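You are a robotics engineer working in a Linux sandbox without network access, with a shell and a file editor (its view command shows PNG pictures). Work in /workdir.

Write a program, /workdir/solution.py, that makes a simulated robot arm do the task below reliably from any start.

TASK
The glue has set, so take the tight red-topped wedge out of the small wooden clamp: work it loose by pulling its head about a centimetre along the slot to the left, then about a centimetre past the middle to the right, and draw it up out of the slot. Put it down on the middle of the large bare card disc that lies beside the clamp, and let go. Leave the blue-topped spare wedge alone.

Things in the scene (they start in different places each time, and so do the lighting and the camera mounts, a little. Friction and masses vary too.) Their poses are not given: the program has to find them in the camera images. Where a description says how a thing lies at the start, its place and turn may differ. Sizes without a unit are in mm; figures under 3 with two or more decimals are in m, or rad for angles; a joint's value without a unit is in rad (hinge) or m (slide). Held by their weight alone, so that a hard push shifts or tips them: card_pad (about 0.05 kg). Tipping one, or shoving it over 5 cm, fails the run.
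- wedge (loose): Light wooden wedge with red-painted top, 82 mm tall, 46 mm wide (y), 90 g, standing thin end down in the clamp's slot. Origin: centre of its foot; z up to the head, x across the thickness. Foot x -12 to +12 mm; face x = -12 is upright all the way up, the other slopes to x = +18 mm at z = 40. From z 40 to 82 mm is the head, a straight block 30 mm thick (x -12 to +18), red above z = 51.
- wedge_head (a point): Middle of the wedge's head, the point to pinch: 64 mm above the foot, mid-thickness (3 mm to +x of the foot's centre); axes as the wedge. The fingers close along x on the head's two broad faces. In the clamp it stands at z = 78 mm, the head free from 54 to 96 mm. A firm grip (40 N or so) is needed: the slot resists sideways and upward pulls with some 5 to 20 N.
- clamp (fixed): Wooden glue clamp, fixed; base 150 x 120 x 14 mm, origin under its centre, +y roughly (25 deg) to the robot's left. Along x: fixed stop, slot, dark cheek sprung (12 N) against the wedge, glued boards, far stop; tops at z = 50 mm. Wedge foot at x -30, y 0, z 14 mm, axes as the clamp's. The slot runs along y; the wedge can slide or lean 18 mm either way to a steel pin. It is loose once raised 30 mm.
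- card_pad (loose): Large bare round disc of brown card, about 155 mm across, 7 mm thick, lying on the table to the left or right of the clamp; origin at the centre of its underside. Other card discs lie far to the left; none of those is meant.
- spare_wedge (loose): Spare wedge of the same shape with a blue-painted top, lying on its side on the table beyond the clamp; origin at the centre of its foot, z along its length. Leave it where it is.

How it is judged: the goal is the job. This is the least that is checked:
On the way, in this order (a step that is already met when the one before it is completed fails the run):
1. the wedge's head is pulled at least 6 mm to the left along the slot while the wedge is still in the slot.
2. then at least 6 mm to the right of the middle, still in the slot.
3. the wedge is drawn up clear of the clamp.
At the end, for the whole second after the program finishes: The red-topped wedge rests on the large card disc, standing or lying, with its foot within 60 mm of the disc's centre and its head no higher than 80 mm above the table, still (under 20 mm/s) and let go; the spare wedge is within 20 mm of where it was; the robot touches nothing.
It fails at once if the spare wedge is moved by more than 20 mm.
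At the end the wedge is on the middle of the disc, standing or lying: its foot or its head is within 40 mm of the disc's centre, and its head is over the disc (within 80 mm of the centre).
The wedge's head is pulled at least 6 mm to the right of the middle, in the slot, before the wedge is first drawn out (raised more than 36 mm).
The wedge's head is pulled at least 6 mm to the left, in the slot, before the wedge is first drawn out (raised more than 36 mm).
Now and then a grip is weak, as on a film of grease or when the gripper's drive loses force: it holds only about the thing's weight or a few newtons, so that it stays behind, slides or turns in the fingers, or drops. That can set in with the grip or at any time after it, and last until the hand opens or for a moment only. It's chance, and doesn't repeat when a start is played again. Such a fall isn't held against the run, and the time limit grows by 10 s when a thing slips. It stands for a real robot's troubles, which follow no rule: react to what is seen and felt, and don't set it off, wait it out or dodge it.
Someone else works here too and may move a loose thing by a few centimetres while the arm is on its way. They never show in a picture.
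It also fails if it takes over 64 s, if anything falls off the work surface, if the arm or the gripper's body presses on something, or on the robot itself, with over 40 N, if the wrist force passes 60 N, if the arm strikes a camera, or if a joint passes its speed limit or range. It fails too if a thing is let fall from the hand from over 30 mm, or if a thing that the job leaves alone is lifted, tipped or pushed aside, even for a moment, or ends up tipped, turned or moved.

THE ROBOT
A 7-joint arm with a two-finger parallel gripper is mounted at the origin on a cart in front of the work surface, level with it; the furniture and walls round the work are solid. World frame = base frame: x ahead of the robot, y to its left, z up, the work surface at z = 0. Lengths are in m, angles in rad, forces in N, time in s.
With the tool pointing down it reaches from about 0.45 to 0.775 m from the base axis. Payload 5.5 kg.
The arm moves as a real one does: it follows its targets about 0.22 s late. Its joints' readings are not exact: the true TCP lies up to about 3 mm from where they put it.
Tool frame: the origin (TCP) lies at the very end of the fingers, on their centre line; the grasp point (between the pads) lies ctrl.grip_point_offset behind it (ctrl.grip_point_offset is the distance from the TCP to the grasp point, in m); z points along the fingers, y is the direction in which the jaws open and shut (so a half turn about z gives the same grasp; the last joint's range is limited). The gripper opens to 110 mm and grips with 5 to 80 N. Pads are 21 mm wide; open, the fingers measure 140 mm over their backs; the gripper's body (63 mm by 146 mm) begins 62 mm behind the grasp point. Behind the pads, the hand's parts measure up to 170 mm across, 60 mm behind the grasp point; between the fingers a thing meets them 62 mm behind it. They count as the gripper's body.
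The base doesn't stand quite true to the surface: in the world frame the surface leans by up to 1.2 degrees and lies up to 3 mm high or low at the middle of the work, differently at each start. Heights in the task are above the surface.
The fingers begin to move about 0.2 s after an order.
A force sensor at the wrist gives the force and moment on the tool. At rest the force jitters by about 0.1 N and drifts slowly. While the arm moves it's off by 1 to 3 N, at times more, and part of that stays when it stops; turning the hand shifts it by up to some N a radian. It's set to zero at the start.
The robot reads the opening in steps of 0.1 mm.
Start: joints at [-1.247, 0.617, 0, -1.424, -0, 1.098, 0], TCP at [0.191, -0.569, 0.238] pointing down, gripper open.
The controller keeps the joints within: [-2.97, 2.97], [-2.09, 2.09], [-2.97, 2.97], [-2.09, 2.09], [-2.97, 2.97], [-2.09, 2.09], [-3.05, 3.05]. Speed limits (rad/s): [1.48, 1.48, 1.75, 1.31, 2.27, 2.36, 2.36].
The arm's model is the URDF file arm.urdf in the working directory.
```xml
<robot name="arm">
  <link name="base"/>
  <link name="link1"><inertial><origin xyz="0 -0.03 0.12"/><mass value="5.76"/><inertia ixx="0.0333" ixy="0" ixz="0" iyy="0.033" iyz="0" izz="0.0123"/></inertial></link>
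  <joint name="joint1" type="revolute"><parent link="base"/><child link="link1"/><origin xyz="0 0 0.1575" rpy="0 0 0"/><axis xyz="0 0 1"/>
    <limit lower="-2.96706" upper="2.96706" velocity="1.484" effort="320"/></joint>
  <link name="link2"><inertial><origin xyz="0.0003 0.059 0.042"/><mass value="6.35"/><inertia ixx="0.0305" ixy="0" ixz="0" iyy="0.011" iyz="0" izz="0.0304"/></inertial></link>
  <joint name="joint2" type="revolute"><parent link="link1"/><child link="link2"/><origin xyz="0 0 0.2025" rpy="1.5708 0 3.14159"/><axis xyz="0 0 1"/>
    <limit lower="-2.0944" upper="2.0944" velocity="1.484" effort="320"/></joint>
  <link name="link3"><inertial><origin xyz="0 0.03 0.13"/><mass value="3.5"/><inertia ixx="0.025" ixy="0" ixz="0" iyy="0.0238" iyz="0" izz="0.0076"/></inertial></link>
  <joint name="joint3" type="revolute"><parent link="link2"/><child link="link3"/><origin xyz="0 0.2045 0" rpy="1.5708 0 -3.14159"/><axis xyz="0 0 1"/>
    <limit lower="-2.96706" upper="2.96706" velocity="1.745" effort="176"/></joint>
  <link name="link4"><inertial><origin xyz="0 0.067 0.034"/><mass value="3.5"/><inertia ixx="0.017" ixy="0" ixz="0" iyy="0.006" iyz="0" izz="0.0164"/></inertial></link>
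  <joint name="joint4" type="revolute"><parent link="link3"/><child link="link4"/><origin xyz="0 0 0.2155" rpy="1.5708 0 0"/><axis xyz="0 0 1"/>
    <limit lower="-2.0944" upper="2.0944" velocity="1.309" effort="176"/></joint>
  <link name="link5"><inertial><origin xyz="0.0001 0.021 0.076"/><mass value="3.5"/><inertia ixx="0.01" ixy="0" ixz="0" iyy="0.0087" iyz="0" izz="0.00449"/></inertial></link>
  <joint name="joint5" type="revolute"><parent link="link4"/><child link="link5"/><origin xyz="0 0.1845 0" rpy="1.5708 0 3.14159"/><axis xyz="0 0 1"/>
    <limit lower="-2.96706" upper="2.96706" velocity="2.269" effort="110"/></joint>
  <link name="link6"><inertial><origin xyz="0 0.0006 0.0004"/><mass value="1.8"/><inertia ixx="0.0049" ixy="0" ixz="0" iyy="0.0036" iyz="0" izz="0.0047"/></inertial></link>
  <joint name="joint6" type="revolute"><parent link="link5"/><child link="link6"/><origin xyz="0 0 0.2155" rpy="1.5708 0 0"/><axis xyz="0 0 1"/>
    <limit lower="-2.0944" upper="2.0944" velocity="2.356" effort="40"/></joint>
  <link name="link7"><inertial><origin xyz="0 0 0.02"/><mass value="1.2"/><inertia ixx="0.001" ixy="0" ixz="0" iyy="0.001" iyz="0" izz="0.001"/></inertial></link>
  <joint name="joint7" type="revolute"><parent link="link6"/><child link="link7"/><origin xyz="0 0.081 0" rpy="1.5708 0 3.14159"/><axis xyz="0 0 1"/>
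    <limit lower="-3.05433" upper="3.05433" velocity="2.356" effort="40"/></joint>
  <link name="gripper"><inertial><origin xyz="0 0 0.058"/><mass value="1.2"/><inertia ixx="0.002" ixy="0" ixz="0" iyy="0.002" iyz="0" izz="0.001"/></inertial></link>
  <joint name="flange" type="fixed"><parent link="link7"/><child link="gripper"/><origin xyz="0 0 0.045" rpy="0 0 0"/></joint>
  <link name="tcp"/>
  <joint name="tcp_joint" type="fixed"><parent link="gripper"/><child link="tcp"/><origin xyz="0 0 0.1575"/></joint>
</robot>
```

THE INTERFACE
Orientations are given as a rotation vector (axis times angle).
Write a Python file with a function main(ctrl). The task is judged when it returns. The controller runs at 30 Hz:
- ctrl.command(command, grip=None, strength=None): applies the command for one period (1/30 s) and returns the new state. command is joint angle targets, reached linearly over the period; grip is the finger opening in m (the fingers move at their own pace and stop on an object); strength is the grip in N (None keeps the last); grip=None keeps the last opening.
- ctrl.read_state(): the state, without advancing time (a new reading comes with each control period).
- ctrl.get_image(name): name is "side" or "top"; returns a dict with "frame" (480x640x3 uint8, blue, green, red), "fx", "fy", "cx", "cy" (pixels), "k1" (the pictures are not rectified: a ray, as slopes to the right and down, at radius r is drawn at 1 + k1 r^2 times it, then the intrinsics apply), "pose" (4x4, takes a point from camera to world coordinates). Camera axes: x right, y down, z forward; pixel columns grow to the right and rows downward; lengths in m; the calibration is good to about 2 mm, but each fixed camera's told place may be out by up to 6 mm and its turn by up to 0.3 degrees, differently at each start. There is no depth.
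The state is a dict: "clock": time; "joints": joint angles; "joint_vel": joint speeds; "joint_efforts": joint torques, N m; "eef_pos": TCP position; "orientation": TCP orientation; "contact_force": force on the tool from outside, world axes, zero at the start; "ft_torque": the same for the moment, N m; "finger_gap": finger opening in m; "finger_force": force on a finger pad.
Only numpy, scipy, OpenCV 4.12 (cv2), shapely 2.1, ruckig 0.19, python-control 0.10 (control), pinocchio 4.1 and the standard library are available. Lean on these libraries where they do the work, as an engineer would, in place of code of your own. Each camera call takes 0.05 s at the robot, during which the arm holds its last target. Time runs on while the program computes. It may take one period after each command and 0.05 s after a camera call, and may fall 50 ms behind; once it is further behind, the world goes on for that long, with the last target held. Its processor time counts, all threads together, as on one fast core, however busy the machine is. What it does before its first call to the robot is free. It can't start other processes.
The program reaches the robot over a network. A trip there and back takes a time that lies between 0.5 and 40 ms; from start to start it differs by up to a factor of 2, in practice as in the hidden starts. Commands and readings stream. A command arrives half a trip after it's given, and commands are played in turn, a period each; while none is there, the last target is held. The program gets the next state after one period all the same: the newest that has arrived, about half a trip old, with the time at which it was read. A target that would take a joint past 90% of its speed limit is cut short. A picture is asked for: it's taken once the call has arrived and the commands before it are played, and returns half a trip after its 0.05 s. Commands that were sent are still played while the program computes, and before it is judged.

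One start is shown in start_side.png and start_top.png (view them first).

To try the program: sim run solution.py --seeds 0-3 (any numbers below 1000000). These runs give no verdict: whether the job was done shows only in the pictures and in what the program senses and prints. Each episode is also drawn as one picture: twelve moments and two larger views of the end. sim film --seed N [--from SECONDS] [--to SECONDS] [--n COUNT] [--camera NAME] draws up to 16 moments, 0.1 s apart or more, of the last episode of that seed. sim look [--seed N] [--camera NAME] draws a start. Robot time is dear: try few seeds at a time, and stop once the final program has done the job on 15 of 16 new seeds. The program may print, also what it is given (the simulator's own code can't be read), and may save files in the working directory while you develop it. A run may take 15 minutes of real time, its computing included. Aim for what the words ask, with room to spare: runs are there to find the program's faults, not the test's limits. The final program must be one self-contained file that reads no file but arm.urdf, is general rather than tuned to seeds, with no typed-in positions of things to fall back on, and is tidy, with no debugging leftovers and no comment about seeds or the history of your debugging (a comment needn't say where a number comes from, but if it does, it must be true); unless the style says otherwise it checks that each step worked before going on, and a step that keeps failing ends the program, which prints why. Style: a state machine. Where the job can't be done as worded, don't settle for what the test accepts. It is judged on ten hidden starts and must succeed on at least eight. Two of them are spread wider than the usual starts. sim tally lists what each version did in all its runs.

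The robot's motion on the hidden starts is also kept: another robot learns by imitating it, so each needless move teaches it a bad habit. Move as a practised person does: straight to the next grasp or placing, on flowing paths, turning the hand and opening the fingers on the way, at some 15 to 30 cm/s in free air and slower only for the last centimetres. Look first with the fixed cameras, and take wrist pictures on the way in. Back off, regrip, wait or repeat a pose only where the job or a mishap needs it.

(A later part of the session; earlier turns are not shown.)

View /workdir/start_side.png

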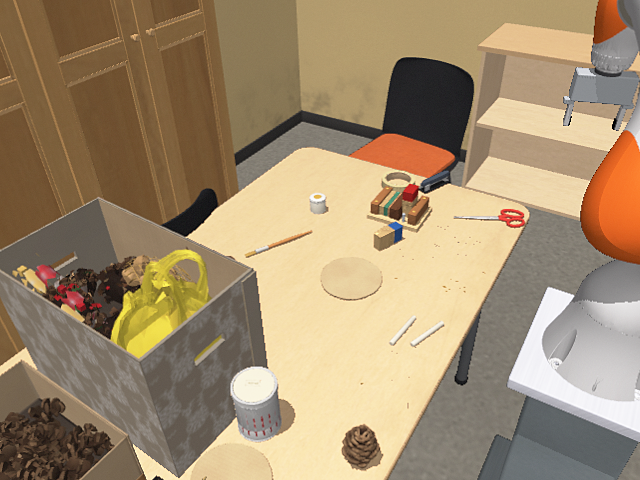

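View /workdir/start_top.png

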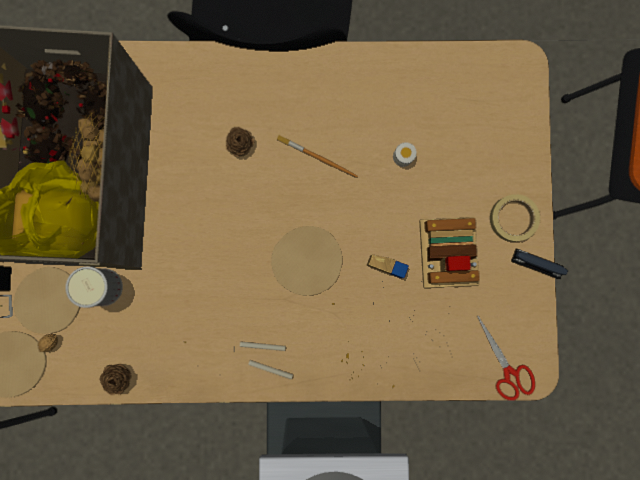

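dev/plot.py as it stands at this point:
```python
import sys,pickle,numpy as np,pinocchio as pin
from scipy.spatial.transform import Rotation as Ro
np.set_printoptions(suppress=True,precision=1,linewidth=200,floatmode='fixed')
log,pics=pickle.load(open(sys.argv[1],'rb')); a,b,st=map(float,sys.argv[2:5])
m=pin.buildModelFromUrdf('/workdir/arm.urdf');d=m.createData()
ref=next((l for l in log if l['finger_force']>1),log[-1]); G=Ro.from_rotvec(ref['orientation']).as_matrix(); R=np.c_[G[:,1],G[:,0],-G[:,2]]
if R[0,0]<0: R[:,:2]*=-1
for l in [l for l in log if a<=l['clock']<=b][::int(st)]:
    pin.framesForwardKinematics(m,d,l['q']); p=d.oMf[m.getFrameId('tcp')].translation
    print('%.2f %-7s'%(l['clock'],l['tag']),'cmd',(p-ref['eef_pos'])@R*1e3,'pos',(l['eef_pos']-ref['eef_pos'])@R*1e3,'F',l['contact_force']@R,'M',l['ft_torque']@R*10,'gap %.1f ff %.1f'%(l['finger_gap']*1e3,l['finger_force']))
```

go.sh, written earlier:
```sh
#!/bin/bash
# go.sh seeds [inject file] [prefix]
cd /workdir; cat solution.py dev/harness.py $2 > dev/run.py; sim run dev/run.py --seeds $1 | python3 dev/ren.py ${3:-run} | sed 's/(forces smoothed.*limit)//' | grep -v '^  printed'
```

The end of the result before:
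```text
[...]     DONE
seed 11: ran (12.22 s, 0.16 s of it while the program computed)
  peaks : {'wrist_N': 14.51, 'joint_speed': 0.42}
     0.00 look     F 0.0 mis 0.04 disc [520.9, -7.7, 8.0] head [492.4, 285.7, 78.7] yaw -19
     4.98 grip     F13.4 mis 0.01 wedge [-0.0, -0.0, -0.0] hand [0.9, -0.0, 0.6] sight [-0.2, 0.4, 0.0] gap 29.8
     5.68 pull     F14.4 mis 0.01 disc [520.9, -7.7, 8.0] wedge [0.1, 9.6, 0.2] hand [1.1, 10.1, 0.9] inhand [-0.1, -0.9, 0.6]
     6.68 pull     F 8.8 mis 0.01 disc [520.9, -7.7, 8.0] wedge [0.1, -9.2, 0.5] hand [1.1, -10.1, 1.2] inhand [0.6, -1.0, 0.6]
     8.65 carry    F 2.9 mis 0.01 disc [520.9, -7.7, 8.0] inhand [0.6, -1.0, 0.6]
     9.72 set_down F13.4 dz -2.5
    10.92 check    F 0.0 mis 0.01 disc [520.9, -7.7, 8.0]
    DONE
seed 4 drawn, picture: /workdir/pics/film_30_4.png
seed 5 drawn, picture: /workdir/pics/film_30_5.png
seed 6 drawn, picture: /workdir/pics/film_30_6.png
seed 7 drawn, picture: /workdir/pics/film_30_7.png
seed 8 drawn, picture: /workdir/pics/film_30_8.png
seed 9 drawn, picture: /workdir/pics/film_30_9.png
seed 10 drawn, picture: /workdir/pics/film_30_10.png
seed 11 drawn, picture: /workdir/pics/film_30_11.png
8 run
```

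```bash
cd /workdir; python3 dev/plot.py data/run_5.pkl 3.2 5.1 2; echo; python3 dev/plot.py data/run_10.pkl 5.5 7.6 2; echo; python3 dev/plot.py data/run_8.pkl 6.6 10.8 3
```

View /workdir/pics/film_30_8.png

```text
3.23 grip    cmd [-0.2  0.0 -0.6] pos [-0.3 -0.1  1.2] F [ 0.6 -0.4  0.3] M [-0.3 -0.4  0.2] gap 65.5 ff 0.0
3.29 grip    cmd [-0.2  0.0 -0.6] pos [-0.3 -0.0  0.4] F [-0.0 -0.4  0.4] M [-0.3  0.0  0.1] gap 49.1 ff 0.0
3.36 grip    cmd [-0.2  0.0 -0.6] pos [0.0 0.0 0.0] F [ 3.9 -0.5  0.5] M [-2.1 -6.5  0.3] gap 30.0 ff 6.0
3.51 grip    cmd [-0.2  0.0  0.3] pos [ 0.1  0.0 -0.0] F [ 2.5 -0.4  0.6] M [-0.3 -3.4  0.2] gap 30.0 ff 6.0
3.58 grip    cmd [-0.2  0.0  0.3] pos [0.0 0.0 0.0] F [ 3.1 -0.5 -1.0] M [-0.6 -3.6  0.2] gap 30.0 ff 12.9
3.64 grip    cmd [-0.2  0.0  0.3] pos [-0.0  0.0  0.1] F [ 3.1 -0.5 -1.4] M [-0.7 -3.1  0.2] gap 29.9 ff 18.2
3.71 grip    cmd [-0.2  0.0  0.3] pos [-0.0  0.0  0.2] F [ 3.2 -0.4 -1.4] M [-0.6 -3.3  0.3] gap 29.9 ff 18.5
3.77 grip    cmd [-0.2  0.0  0.3] pos [-0.0  0.0  0.3] F [ 3.1 -0.6 -1.6] M [-0.6 -3.2  0.3] gap 29.9 ff 18.6
3.84 grip    cmd [-0.2  0.0  0.3] pos [-0.0  0.1  0.3] F [ 3.0 -0.7 -1.6] M [-0.6 -3.2  0.3] gap 29.9 ff 18.6
3.91 grip    cmd [-0.2  0.0  0.3] pos [-0.0  0.1  0.3] F [ 3.0 -0.6 -1.4] M [-0.5 -3.2  0.3] gap 29.9 ff 18.6
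3.98 grip    cmd [-0.2  0.0  0.3] pos [-0.0  0.1  0.3] F [ 3.1 -0.6 -1.4] M [-0.5 -3.3  0.3] gap 29.9 ff 18.6
4.04 regrip  cmd [-0.2  0.0  0.3] pos [-0.0  0.1  0.3] F [ 5.3 -0.7 -0.7] M [-0.4 -7.2  0.3] gap 30.0 ff 6.0
4.11 regrip  cmd [-0.2  0.0  0.3] pos [0.0 0.0 0.4] F [ 2.9 -0.5 -0.2] M [-0.4 -4.2  0.2] gap 30.0 ff 6.0
4.17 regrip  cmd [-0.2  0.0  0.3] pos [0.0 0.0 0.4] F [ 2.8 -0.5 -0.4] M [-0.4 -4.1  0.2] gap 30.0 ff 6.0
4.24 regrip  cmd [-0.2  0.0  0.3] pos [0.0 0.0 0.4] F [ 1.2 -0.4  0.5] M [-0.4 -0.6  0.3] gap 30.6 ff 0.0
4.31 regrip  cmd [-0.2  0.0  0.3] pos [-0.2  0.0  0.3] F [-0.0 -0.6  0.2] M [-0.4 -0.1  0.2] gap 47.1 ff 0.0
4.38 regrip  cmd [-0.2  0.0  0.0] pos [-0.2  0.0  0.3] F [ 0.1 -0.5  0.1] M [-0.5 -0.1  0.2] gap 61.3 ff 0.0
4.44 regrip  cmd [-0.2  0.0 -0.6] pos [-0.2  0.0  0.3] F [ 0.2 -0.4  0.2] M [-0.3 -0.1  0.2] gap 64.8 ff 0.0
4.51 grip    cmd [-0.2  0.0 -0.6] pos [-0.2  0.0  0.2] F [-0.0 -0.3  0.3] M [-0.4 -0.1  0.1] gap 65.7 ff 0.0
4.58 grip    cmd [-0.2  0.0 -0.6] pos [-0.2  0.0 -0.1] F [ 0.4 -0.4  0.3] M [-0.5 -0.1  0.2] gap 65.9 ff 0.0
4.64 grip    cmd [-0.2  0.0 -0.6] pos [-0.2  0.0 -0.3] F [ 0.5 -0.4  0.1] M [-0.5 -0.1  0.2] gap 66.0 ff 0.0
4.71 grip    cmd [-0.2  0.0 -0.6] pos [-0.2  0.0 -0.4] F [ 0.5 -0.4  0.3] M [-0.5 -0.2  0.2] gap 65.5 ff 0.0
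4.78 grip    cmd [-0.2  0.0 -0.6] pos [-0.2  0.0 -0.5] F [ 0.3 -0.5  0.3] M [-0.4 -0.3  0.3] gap 49.1 ff 0.0
4.84 grip    cmd [-0.2  0.0 -0.6] pos [-0.0  0.0 -0.5] F [ 4.2 -0.4 -2.9] M [-1.8 -6.5  0.3] gap 30.0 ff 6.0
4.98 grip    cmd [-0.2  0.0 -0.2] pos [-0.0  0.0 -0.5] F [ 1.9 -0.6 -0.8] M [-0.8 -1.7  0.4] gap 29.9 ff 22.5
5.05 pull    cmd [-0.2  0.1 -0.2] pos [-0.1  0.0 -0.4] F [ 4.0 -0.8 -5.1] M [-1.0 -5.5  0.4] gap 29.8 ff 45.0

5.50 pull    cmd [ 0.1 11.5  0.3] pos [-0.1  9.7  0.2] F [-1.2 -4.2  0.8] M [-10.3   5.5   1.4] gap 29.9 ff 44.9
5.62 pull    cmd [ 0.0 11.3  0.3] pos [-0.1 10.6  0.2] F [-1.7 -4.6  0.8] M [-10.5   5.0   1.3] gap 29.9 ff 44.9
5.69 pull    cmd [0.0 9.7 0.3] pos [-0.1 10.8  0.2] F [-1.7 -4.6  1.0] M [-10.6   4.8   1.3] gap 29.9 ff 44.9
5.76 pull    cmd [0.0 7.1 0.3] pos [-0.1 10.7  0.2] F [-1.1 -2.0 -0.5] M [-5.3  3.8  0.9] gap 29.9 ff 44.9
5.83 pull    cmd [0.0 4.5 0.3] pos [-0.1 10.4  0.3] F [-1.6  3.1 -0.5] M [ 7.1  5.2 -0.5] gap 29.9 ff 44.9
5.89 pull    cmd [0.0 1.8 0.3] pos [-0.1  9.4  0.4] F [-1.6  5.3  0.3] M [10.5  6.1 -1.0] gap 29.9 ff 44.9
5.96 pull    cmd [-0.0 -0.8  0.3] pos [-0.1  7.5  0.4] F [-1.9  5.0  0.7] M [ 9.9  7.5 -0.9] gap 29.9 ff 44.9
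6.03 pull    cmd [-0.0 -3.5  0.3] pos [-0.1  5.3  0.4] F [-2.2  4.9  0.6] M [ 9.9  7.7 -1.0] gap 29.9 ff 44.9
6.09 pull    cmd [-0.0 -6.1  0.3] pos [-0.1  2.9  0.4] F [-2.4  4.5  0.8] M [ 9.9  7.7 -0.9] gap 29.9 ff 44.9
6.16 pull    cmd [-0.1 -8.8  0.3] pos [-0.2  0.3  0.4] F [-2.3  3.9  0.6] M [ 9.8  7.7 -0.9] gap 29.9 ff 44.9
6.22 pull    cmd [ -0.1 -11.0   0.3] pos [-0.2 -2.2  0.4] F [-2.8  4.3  0.6] M [ 9.7  7.5 -0.9] gap 29.9 ff 44.9
6.29 pull    cmd [ -0.1 -11.8   0.3] pos [-0.2 -4.8  0.4] F [-2.2  3.7  0.4] M [ 9.8  7.5 -0.9] gap 29.9 ff 44.9
6.36 pull    cmd [ -0.1 -11.8   0.3] pos [-0.2 -7.2  0.4] F [-2.0  4.5  0.3] M [ 9.6  7.3 -0.7] gap 29.9 ff 44.9
6.42 pull    cmd [ -0.1 -11.8   0.3] pos [-0.2 -8.9  0.4] F [-2.0  4.1  0.7] M [ 9.7  6.9 -0.7] gap 29.9 ff 44.9
6.49 pull    cmd [ -0.2 -11.8   0.4] pos [ -0.3 -10.1   0.4] F [-1.1  1.5  0.7] M [ 3.3  5.1 -0.0] gap 29.9 ff 22.2
6.62 regrip  cmd [ -0.2 -11.8   0.4] pos [ -0.1 -11.2   0.4] F [-0.0  2.8  0.6] M [ 5.5  2.1 -0.5] gap 30.3 ff 6.0
6.69 regrip  cmd [ -0.2 -11.8   0.4] pos [ -0.1 -11.3   0.4] F [0.2 3.2 0.4] M [ 7.1  1.6 -0.8] gap 30.3 ff 6.0
6.76 regrip  cmd [ -0.2 -11.8   0.4] pos [ -0.1 -11.4   0.4] F [0.2 3.6 0.5] M [ 7.8  1.5 -0.9] gap 30.3 ff 6.0
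6.83 regrip  cmd [ -0.2 -11.8   0.4] pos [ -0.2 -11.6   0.4] F [-0.1 -0.1  0.1] M [-0.2 -0.2 -0.1] gap 39.3 ff 0.0
6.89 regrip  cmd [ -0.2 -11.6   0.3] pos [ -0.2 -11.8   0.4] F [-0.0  0.0  0.1] M [-0.1 -0.1 -0.0] gap 58.1 ff 0.0
6.96 regrip  cmd [ -0.1 -10.6   0.1] pos [ -0.2 -11.8   0.4] F [ 0.0 -0.0 -0.0] M [-0.2 -0.1 -0.1] gap 64.0 ff 0.0
7.03 regrip  cmd [-0.0 -9.9 -0.1] pos [ -0.2 -11.6   0.3] F [-0.0 -0.0  0.0] M [-0.2 -0.0 -0.0] gap 65.6 ff 0.0
7.09 grip    cmd [-0.0 -9.9 -0.1] pos [ -0.1 -11.2   0.2] F [-0.2 -0.1 -0.1] M [-0.1 -0.1 -0.1] gap 65.9 ff 0.0
7.16 grip    cmd [-0.0 -9.9 -0.1] pos [ -0.1 -10.7   0.1] F [ 0.1 -0.2 -0.2] M [ 0.0 -0.1 -0.0] gap 66.0 ff 0.0
7.22 grip    cmd [-0.0 -9.9 -0.1] pos [ -0.1 -10.4   0.0] F [ 0.3 -0.1 -0.1] M [ 0.0 -0.0  0.0] gap 66.0 ff 0.0
7.29 grip    cmd [-0.0 -9.9 -0.1] pos [ -0.1 -10.2  -0.0] F [-0.0 -0.3  0.2] M [-0.1 -0.2 -0.0] gap 64.5 ff 0.0
7.36 grip    cmd [-0.0 -9.9 -0.1] pos [ -0.1 -10.0  -0.0] F [-0.1 -0.1  0.3] M [-0.2 -0.2  0.1] gap 46.1 ff 0.0
7.42 grip    cmd [-0.0 -9.9 -0.1] pos [ -0.1 -10.0  -0.1] F [-1.2 -0.1  1.5] M [-0.5  2.4 -0.0] gap 30.3 ff 6.0
7.49 grip    cmd [-0.0 -9.9  0.2] pos [ -0.1 -10.0  -0.1] F [-1.4 -0.2  1.9] M [-1.1  4.5  0.1] gap 30.0 ff 22.4
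7.56 draw    cmd [-0.0 -9.9  0.3] pos [ -0.2 -10.0  -0.1] F [-0.9 -0.2 -1.3] M [-0.1  4.1 -0.1] gap 29.9 ff 44.9

6.65 draw    cmd [  0.2 -11.5   0.4] pos [  0.2 -10.4   0.4] F [0.7 6.1 0.7] M [14.2  1.5 -0.3] gap 29.8 ff 45.0
6.75 draw    cmd [  0.2 -11.5   2.2] pos [  0.2 -10.7   0.5] F [ 1.1  6.3 -0.3] M [14.2  1.1 -0.3] gap 29.8 ff 45.0
6.85 draw    cmd [  0.2 -11.5   7.9] pos [  0.2 -11.0   0.9] F [ 2.6  3.4 -6.3] M [ 7.3 -3.2  0.2] gap 29.8 ff 44.9
6.95 draw    cmd [  0.2 -11.5  17.6] pos [  0.2 -11.4   3.2] F [ 3.8  1.0 -6.9] M [ 0.8 -5.3  0.7] gap 29.8 ff 44.9
7.05 draw    cmd [  0.2 -11.5  31.3] pos [  0.2 -11.5   8.6] F [ 4.1  1.1 -7.6] M [-0.2 -5.8  0.7] gap 29.8 ff 44.9
7.15 draw    cmd [  0.2 -11.6  48.9] pos [  0.3 -11.5  17.6] F [ 2.9  0.3 -6.2] M [-0.1 -5.8  0.7] gap 29.8 ff 44.9
7.25 draw    cmd [ -0.2 -22.2  66.9] pos [  0.4 -11.6  30.5] F [ 1.0  0.4 -3.3] M [ 0.2 -3.5  0.2] gap 29.8 ff 44.9
7.35 draw    cmd [ -1.1 -45.3  77.3] pos [  0.3 -14.4  46.3] F [-0.3  2.6 -2.0] M [ 1.4 -0.0 -0.1] gap 29.8 ff 44.9
7.45 draw    cmd [ -2.3 -72.6  82.8] pos [  0.1 -25.6  61.0] F [-0.4  2.8 -0.5] M [ 1.3 -0.2  0.0] gap 29.8 ff 44.9
7.55 carry   cmd [  -3.4 -100.3   85.5] pos [ -0.4 -44.8  72.0] F [0.5 1.5 0.6] M [ 0.6 -0.0 -0.0] gap 29.8 ff 44.9
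7.65 carry   cmd [  -4.6 -128.2   86.5] pos [ -1.2 -68.8  79.0] F [ 0.2  2.0 -0.7] M [ 0.3 -0.0 -0.0] gap 29.8 ff 44.9
7.75 carry   cmd [  -5.8 -156.1   86.7] pos [ -2.2 -95.0  83.1] F [ 1.0  1.3 -0.1] M [-0.0 -0.0  0.0] gap 29.8 ff 44.9
7.85 carry   cmd [  -6.9 -184.0   86.7] pos [  -3.3 -122.2   85.1] F [ 0.2  1.4 -0.7] M [-0.1 -0.1 -0.0] gap 29.8 ff 44.9
7.95 carry   cmd [  -8.1 -211.9   86.7] pos [  -4.4 -149.8   86.0] F [-0.5  0.2 -0.9] M [-0.1 -0.0 -0.0] gap 29.8 ff 44.9
8.05 carry   cmd [  -9.3 -239.8   86.7] pos [  -5.5 -177.5   86.4] F [ 0.6  1.0 -1.4] M [-0.1 -0.1  0.0] gap 29.8 ff 44.9
8.15 carry   cmd [ -10.4 -267.6   85.9] pos [  -6.8 -205.3   86.6] F [-1.1 -0.4 -0.1] M [-0.1  0.0 -0.0] gap 29.8 ff 44.9
8.25 carry   cmd [ -11.6 -295.4   83.4] pos [  -7.9 -233.1   86.4] F [-0.8 -0.2 -1.1] M [-0.1 -0.1 -0.1] gap 29.8 ff 44.9
8.35 carry   cmd [ -12.7 -321.3   78.3] pos [  -9.0 -260.9   85.4] F [ 0.9  0.9 -0.9] M [-0.2 -0.0  0.1] gap 29.8 ff 44.9
8.45 carry   cmd [ -13.6 -342.4   70.5] pos [ -10.2 -288.2   82.8] F [-0.1  0.5 -0.9] M [-0.6 -0.1 -0.0] gap 29.8 ff 44.9
8.55 carry   cmd [ -14.2 -357.6   59.8] pos [ -11.4 -313.2   78.0] F [ 0.3 -0.2 -0.1] M [-0.7 -0.0  0.1] gap 29.8 ff 44.9
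8.65 carry   cmd [ -14.6 -365.6   47.6] pos [ -12.5 -334.4   70.6] F [ 0.1 -0.2 -0.4] M [-1.0 -0.0 -0.0] gap 29.8 ff 44.9
8.75 carry   cmd [ -14.7 -368.0   37.2] pos [ -13.3 -350.1   60.9] F [-0.1  0.2 -0.6] M [-1.2  0.1 -0.0] gap 29.8 ff 44.9
8.91 set_down cmd [ -13.6 -365.8   28.4] pos [ -14.3 -363.0   44.8] F [ 1.0 -0.5 -2.2] M [-0.8  0.1 -0.1] gap 29.8 ff 44.9
9.01 set_down cmd [  -9.0 -356.7   22.3] pos [ -14.3 -365.4   37.3] F [-0.1 -1.3 -1.1] M [-1.0  0.2  0.0] gap 29.8 ff 44.9
9.11 set_down cmd [  -5.5 -349.5   13.6] pos [ -12.5 -363.0   30.3] F [-0.2 -1.5 -0.5] M [-0.8  0.2  0.1] gap 29.8 ff 44.9
9.21 set_down cmd [  -4.7 -347.9    5.6] pos [  -9.4 -357.4   23.2] F [-0.1  0.8 -1.4] M [-0.0 -0.2 -0.0] gap 29.8 ff 44.9
9.31 set_down cmd [  -4.6 -347.7    2.1] pos [  -6.9 -352.5   15.4] F [ 0.6  1.1 -1.0] M [ 0.3 -0.2 -0.1] gap 30.0 ff 6.0
9.41 set_down cmd [  -4.6 -347.7   -0.4] pos [  -5.6 -349.8    8.8] F [ 0.6  0.7 -1.8] M [ 0.1 -0.1 -0.0] gap 30.0 ff 6.0
9.51 set_down cmd [  -4.6 -347.7   -2.9] pos [  -5.1 -348.6    4.2] F [-0.2  1.4 -1.0] M [ 0.1 -0.3 -0.0] gap 30.0 ff 6.0
9.61 set_down cmd [  -4.6 -347.7   -5.4] pos [  -4.8 -348.1    0.9] F [-0.1  0.4  0.7] M [-0.2  1.2  0.0] gap 29.9 ff 6.0
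9.71 set_down cmd [  -4.6 -347.7   -7.9] pos [  -4.7 -347.9   -2.0] F [-0.5 -0.0  1.2] M [-0.2  1.3  0.1] gap 29.9 ff 6.0
9.81 set_down cmd [  -4.6 -347.7  -10.4] pos [  -4.6 -347.8   -4.7] F [-0.0 -0.1  1.2] M [-0.1  1.3 -0.0] gap 30.0 ff 6.0
9.91 set_down cmd [  -4.6 -347.7  -12.9] pos [  -4.6 -347.8   -7.2] F [-0.3  0.3  0.8] M [-0.2  1.2  0.0] gap 30.0 ff 6.0
10.01 set_down cmd [  -4.6 -347.7  -15.4] pos [  -4.6 -347.8   -9.7] F [-0.4  0.5  0.4] M [-0.1  1.3 -0.0] gap 30.0 ff 6.0
10.11 set_down cmd [  -4.6 -347.7  -17.9] pos [  -4.6 -347.7  -12.3] F [-0.8  0.7  0.7] M [-0.2  1.3 -0.1] gap 30.0 ff 6.0
10.21 set_down cmd [  -4.6 -347.7  -20.4] pos [  -4.6 -347.7  -14.8] F [-0.4  0.3  0.5] M [-0.2  1.2  0.0] gap 30.0 ff 6.0
10.38 let_go  cmd [  -4.6 -347.7  -15.6] pos [  -4.7 -347.7  -17.8] F [ 0.2  0.2 -1.3] M [-0.1 -0.1 -0.0] gap 30.0 ff 6.0
10.47 let_go  cmd [  -4.6 -347.7  -15.6] pos [  -4.7 -347.7  -16.9] F [ 0.2  0.4 -0.7] M [-0.1  0.3  0.1] gap 30.0 ff 6.0
10.57 let_go  cmd [  -4.6 -347.7  -15.6] pos [  -4.6 -347.7  -16.2] F [0.0 0.1 0.2] M [-0.1  0.0  0.0] gap 31.6 ff 0.0
10.68 let_go  cmd [  -4.6 -347.7  -15.4] pos [  -4.6 -347.7  -15.8] F [0.1 0.3 0.4] M [-0.2 -0.1  0.0] gap 58.0 ff 0.0
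10.78 let_go  cmd [  -4.6 -347.7  -11.9] pos [  -4.6 -347.7  -15.6] F [ 0.5  0.3 -0.2] M [-0.2  0.0  0.0] gap 65.0 ff 0.0
```

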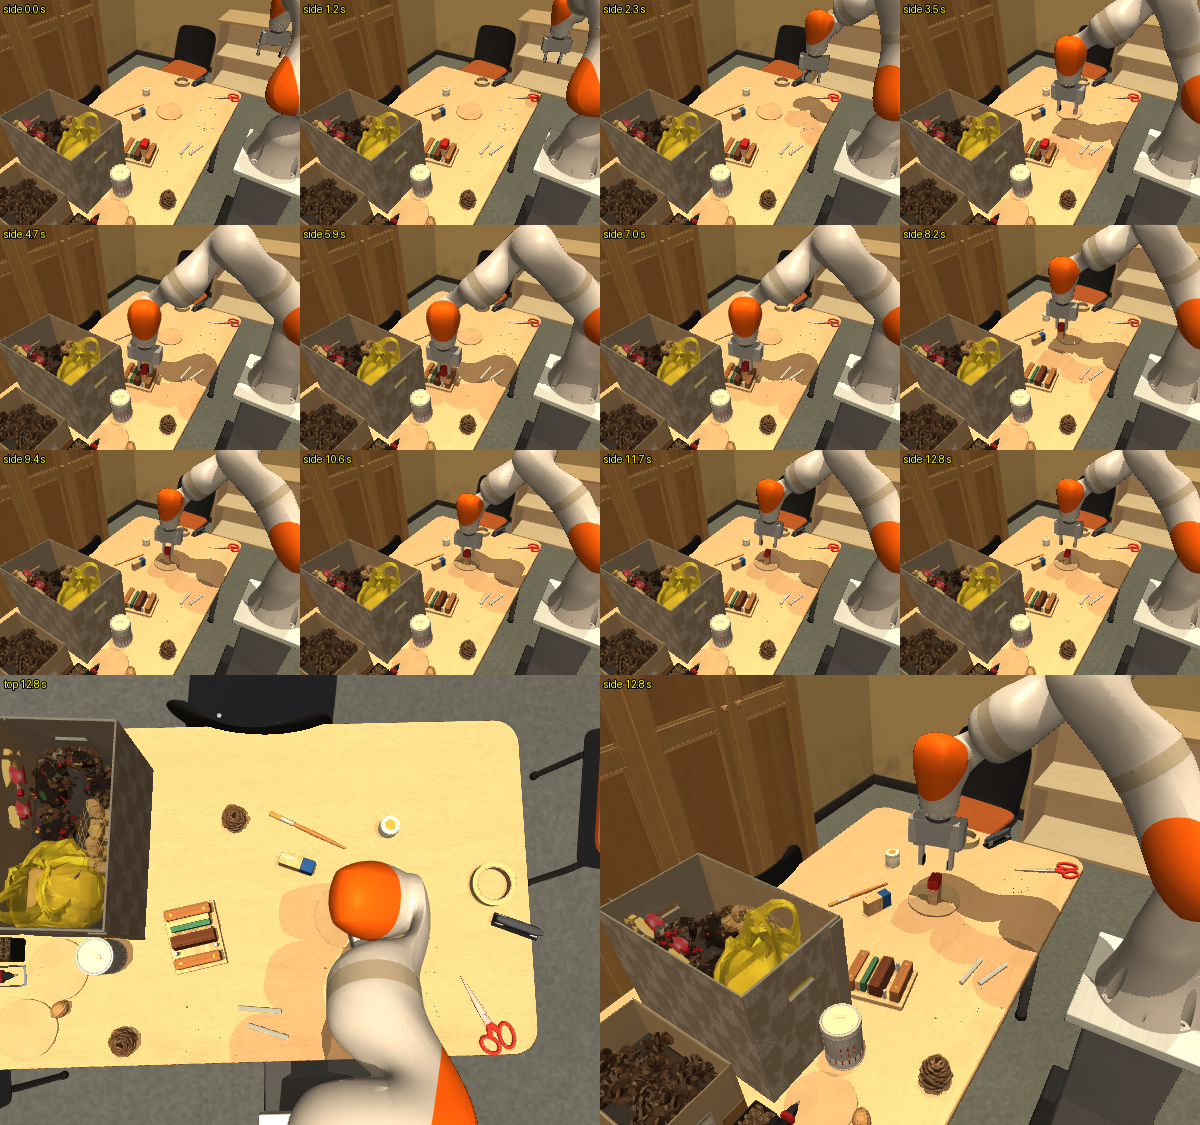

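```bash
cd /workdir; cat > dev/inj_drop.py <<'E'
def INJECT(c,job):
    rng=np.random.default_rng(); st=dict(n=0,k=None,at=int(rng.integers(0,18)))
    def hook(g,s):
        if c.tag=='carry' and st['k'] is None:
            st['n']+=1
            if st['n']>st['at']: st['k']=0; print('inject drop',st['at'])
        if st['k'] is not None and st['k']<6:
            st['k']+=1
            return (0.036 if st['k']<6 else 0.0),s
        return g,s
    c.hook=hook
E
dev/go.sh 12,13 dev/inj_drop.py drop
```

```text
seed 12: ran (62.93 s, 1.84 s of it while the program computed)
  peaks : {'wrist_N': 36.03, 'joint_speed': 0.48}
     0.00 look     F 0.0 mis 0.02 disc [522.3, 157.6, 205.4] head [596.5, -80.1, 79.1] yaw -13
     3.92 grip     F17.0 mis 0.00 wedge [-0.0, -0.0, 0.0] hand [-0.8, 0.0, 0.3] sight [1.2, -0.4, 0.0] gap 29.8
     4.62 pull     F12.5 mis 0.01 disc [522.3, 157.6, 205.4] wedge [0.1, 10.5, 0.3] hand [-1.2, 10.4, 0.6] inhand [0.5, 1.2, 0.3]
     5.62 pull     F 7.3 mis 0.01 disc [504.3, 121.6, 205.4] wedge [-0.1, -10.2, 0.6] hand [-1.4, -10.8, 0.9] inhand [0.2, 1.3, 0.3]
    inject drop 13
    7.6 s: the wedge dropped on the way
     7.59 carry    F 3.0 disc [504.3, 121.6, 205.4] inhand [0.2, 1.3, 0.3]
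     9.62 search   F 2.8 mis 0.05 disc [504.3, 121.6, 205.4] wedge [-228.6, 184.6, -66.8] hand [-91.0, -146.7, 121.9]
    13.19 grip     F18.0 wedge [-228.6, 184.6, -66.8] hand [-211.1, 179.9, -53.1] sight [1.2, -0.4, 0.0] gap 46.0
    14.76 carry    F 3.0 mis 0.11 disc [504.3, 115.6, 205.4] inhand [18.1, -0.0, 13.7]
    16.2 s: the disc was moved at the last moment
    16.19 set_down F 2.2 dz -12.0
    16.32 grip     F 1.2 wedge [-149.1, 187.1, 141.3] hand [-137.1, 173.6, 143.9] sight [1.2, -0.4, 0.0] gap 45.9
    16.96 carry    F 2.1 mis 0.09 disc [504.3, 119.6, 205.4] inhand [18.9, 4.0, 14.7]
    18.39 set_down F 2.2 dz -12.0
    19.6 s: the wedge is not where it should be
    19.59 check    F 0.0 disc [504.3, 123.6, 205.4]
    21.62 search   F 2.9 mis 0.10 disc [504.3, 121.6, 205.4] wedge [-131.3, 223.7, -65.0] hand [-94.9, -147.3, 121.9]
    24.54 grip     F16.6 wedge [-131.3, 223.7, -65.0] hand [-134.4, 206.0, -53.0] sight [1.2, -0.4, 0.0] gap 45.8
    26.07 carry    F 3.0 mis 0.08 disc [504.3, 121.6, 205.4] inhand [18.0, -0.1, 12.0]
    27.51 set_down F 1.9 dz -12.0
    28.7 s: the wedge is not where it should be
    28.71 check    F 0.0 disc [504.3, 123.6, 205.4]
    30.77 search   F 2.9 mis 0.08 disc [504.3, 121.6, 205.4] wedge [-65.1, 183.0, -65.0] hand [-86.0, -146.2, 121.7]
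    33.58 grip     F14.3 wedge [-65.1, 183.0, -65.0] hand [-72.9, 166.8, -53.0] sight [1.2, -0.4, 0.0] gap 45.8
    35.14 carry    F 2.2 mis 0.02 disc [504.3, 121.6, 205.4] inhand [17.9, -0.1, 12.0]
    36.58 set_down F 1.9 dz -12.0
    37.8 s: the wedge is not where it should be
    37.77 check    F 0.0 disc [504.3, 123.6, 205.4]
    39.84 search   F 2.6 mis 0.08 disc [504.3, 119.6, 205.4] wedge [-45.5, 189.1, -65.0] hand [-85.7, -146.5, 121.7]
    42.4 s: the hand met something on its way to the wedge
    42.35 reach    F40.6
    45.05 search   F31.1 mis 0.07 disc [504.3, 123.6, 205.4] wedge [-50.0, 196.7, -65.9] hand [-28.1, -193.9, 120.9]
    48.04 grip     F14.3 wedge [-50.0, 196.7, -65.9] hand [-63.0, 184.4, -53.0] sight [1.2, -0.4, 0.0] gap 45.8
    49.61 carry    F 3.5 mis 0.01 disc [512.3, 109.6, 205.4] inhand [17.9, -0.1, 13.0]
    51.08 set_down F 2.4 dz -12.0
    52.3 s: the wedge is not where it should be
    52.27 check    F 0.0 disc [504.3, 125.6, 205.4]
    54.34 search   F 2.6 mis 0.12 disc [504.3, 121.6, 205.4] wedge [-140.5, 236.7, -65.1] hand [-83.2, -160.6, 121.7]
    57.39 grip     F16.0 wedge [-140.5, 236.7, -65.1] hand [-141.4, 218.7, -53.0] sight [1.2, -0.4, 0.0] gap 45.8
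    58.92 carry    F 2.5 mis 0.05 disc [504.3, 121.6, 205.4] inhand [18.0, -0.1, 12.1]
    60.36 set_down F 1.7 dz -12.0
    FAIL the wedge is not where it should be (5 times)
seed 13: ran (25.37 s, 0.92 s of it while the program computed)
  peaks : {'wrist_N': 18.45, 'joint_speed': 0.45}; upsets: ['card_pad was moved 32 mm at 6.2 s']
     0.00 look     F 0.0 mis 0.01 disc [552.8, 128.7, 5.5] head [478.5, -179.6, 78.3] yaw -10
     3.39 grip     F17.8 mis 0.05 wedge [0.0, 0.0, -0.0] hand [-1.2, 0.0, 0.2] sight [1.3, 0.3, 0.0] gap 29.8
     4.06 pull     F12.6 mis 0.03 disc [552.8, 128.7, 5.5] wedge [-0.7, 9.6, 0.3] hand [-1.9, 10.3, 0.5] inhand [-0.1, 1.2, 0.2]
     5.03 pull     F 9.8 mis 0.02 disc [550.8, 130.7, 5.5] wedge [-1.4, -9.9, 0.6] hand [-2.3, -10.2, 0.8] inhand [-0.2, 0.8, 0.2]
    inject drop 2
    6.7 s: the wedge dropped on the way
     6.67 carry    F 2.9 disc [550.8, 130.7, 5.5] inhand [-0.2, 0.8, 0.2]
     8.73 search   F 3.2 mis 0.02 disc [534.8, 102.7, 5.5] wedge [-100.4, 163.6, -61.5] hand [-3.2, -96.5, 121.7]
    12.18 grip     F21.3 wedge [-100.4, 163.6, -61.5] hand [-84.3, 155.5, -51.6] sight [1.3, 0.3, 0.0] gap 45.8
    13.78 carry    F 2.8 mis 0.08 disc [530.8, 106.7, 5.5] inhand [18.0, -0.0, 9.9]
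    14.82 set_down F12.8 dz -1.7
    16.0 s: the wedge is not where it should be
    16.02 check    F 0.0 mis 0.01 disc [532.8, 104.7, 5.5]
    18.28 search   F 3.9 mis 0.05 disc [534.8, 102.7, 5.5] wedge [-10.2, 313.4, -57.0] hand [17.9, -46.3, 121.7]
    21.18 grip     F17.4 wedge [-10.2, 313.4, -57.0] hand [1.4, 299.5, -47.0] sight [1.3, 0.3, 0.0] gap 45.9
    21.82 carry    F 0.0 mis 0.08 disc [532.8, 104.7, 5.5] inhand [18.0, -0.0, 10.0]
    22.86 set_down F12.5 dz -1.7
    24.06 check    F 0.0 mis 0.01 disc [532.8, 104.7, 5.5]
    DONE
seed 12 drawn, picture: /workdir/pics/film_32_12.png
seed 13 drawn, picture: /workdir/pics/film_32_13.png
2 run
```

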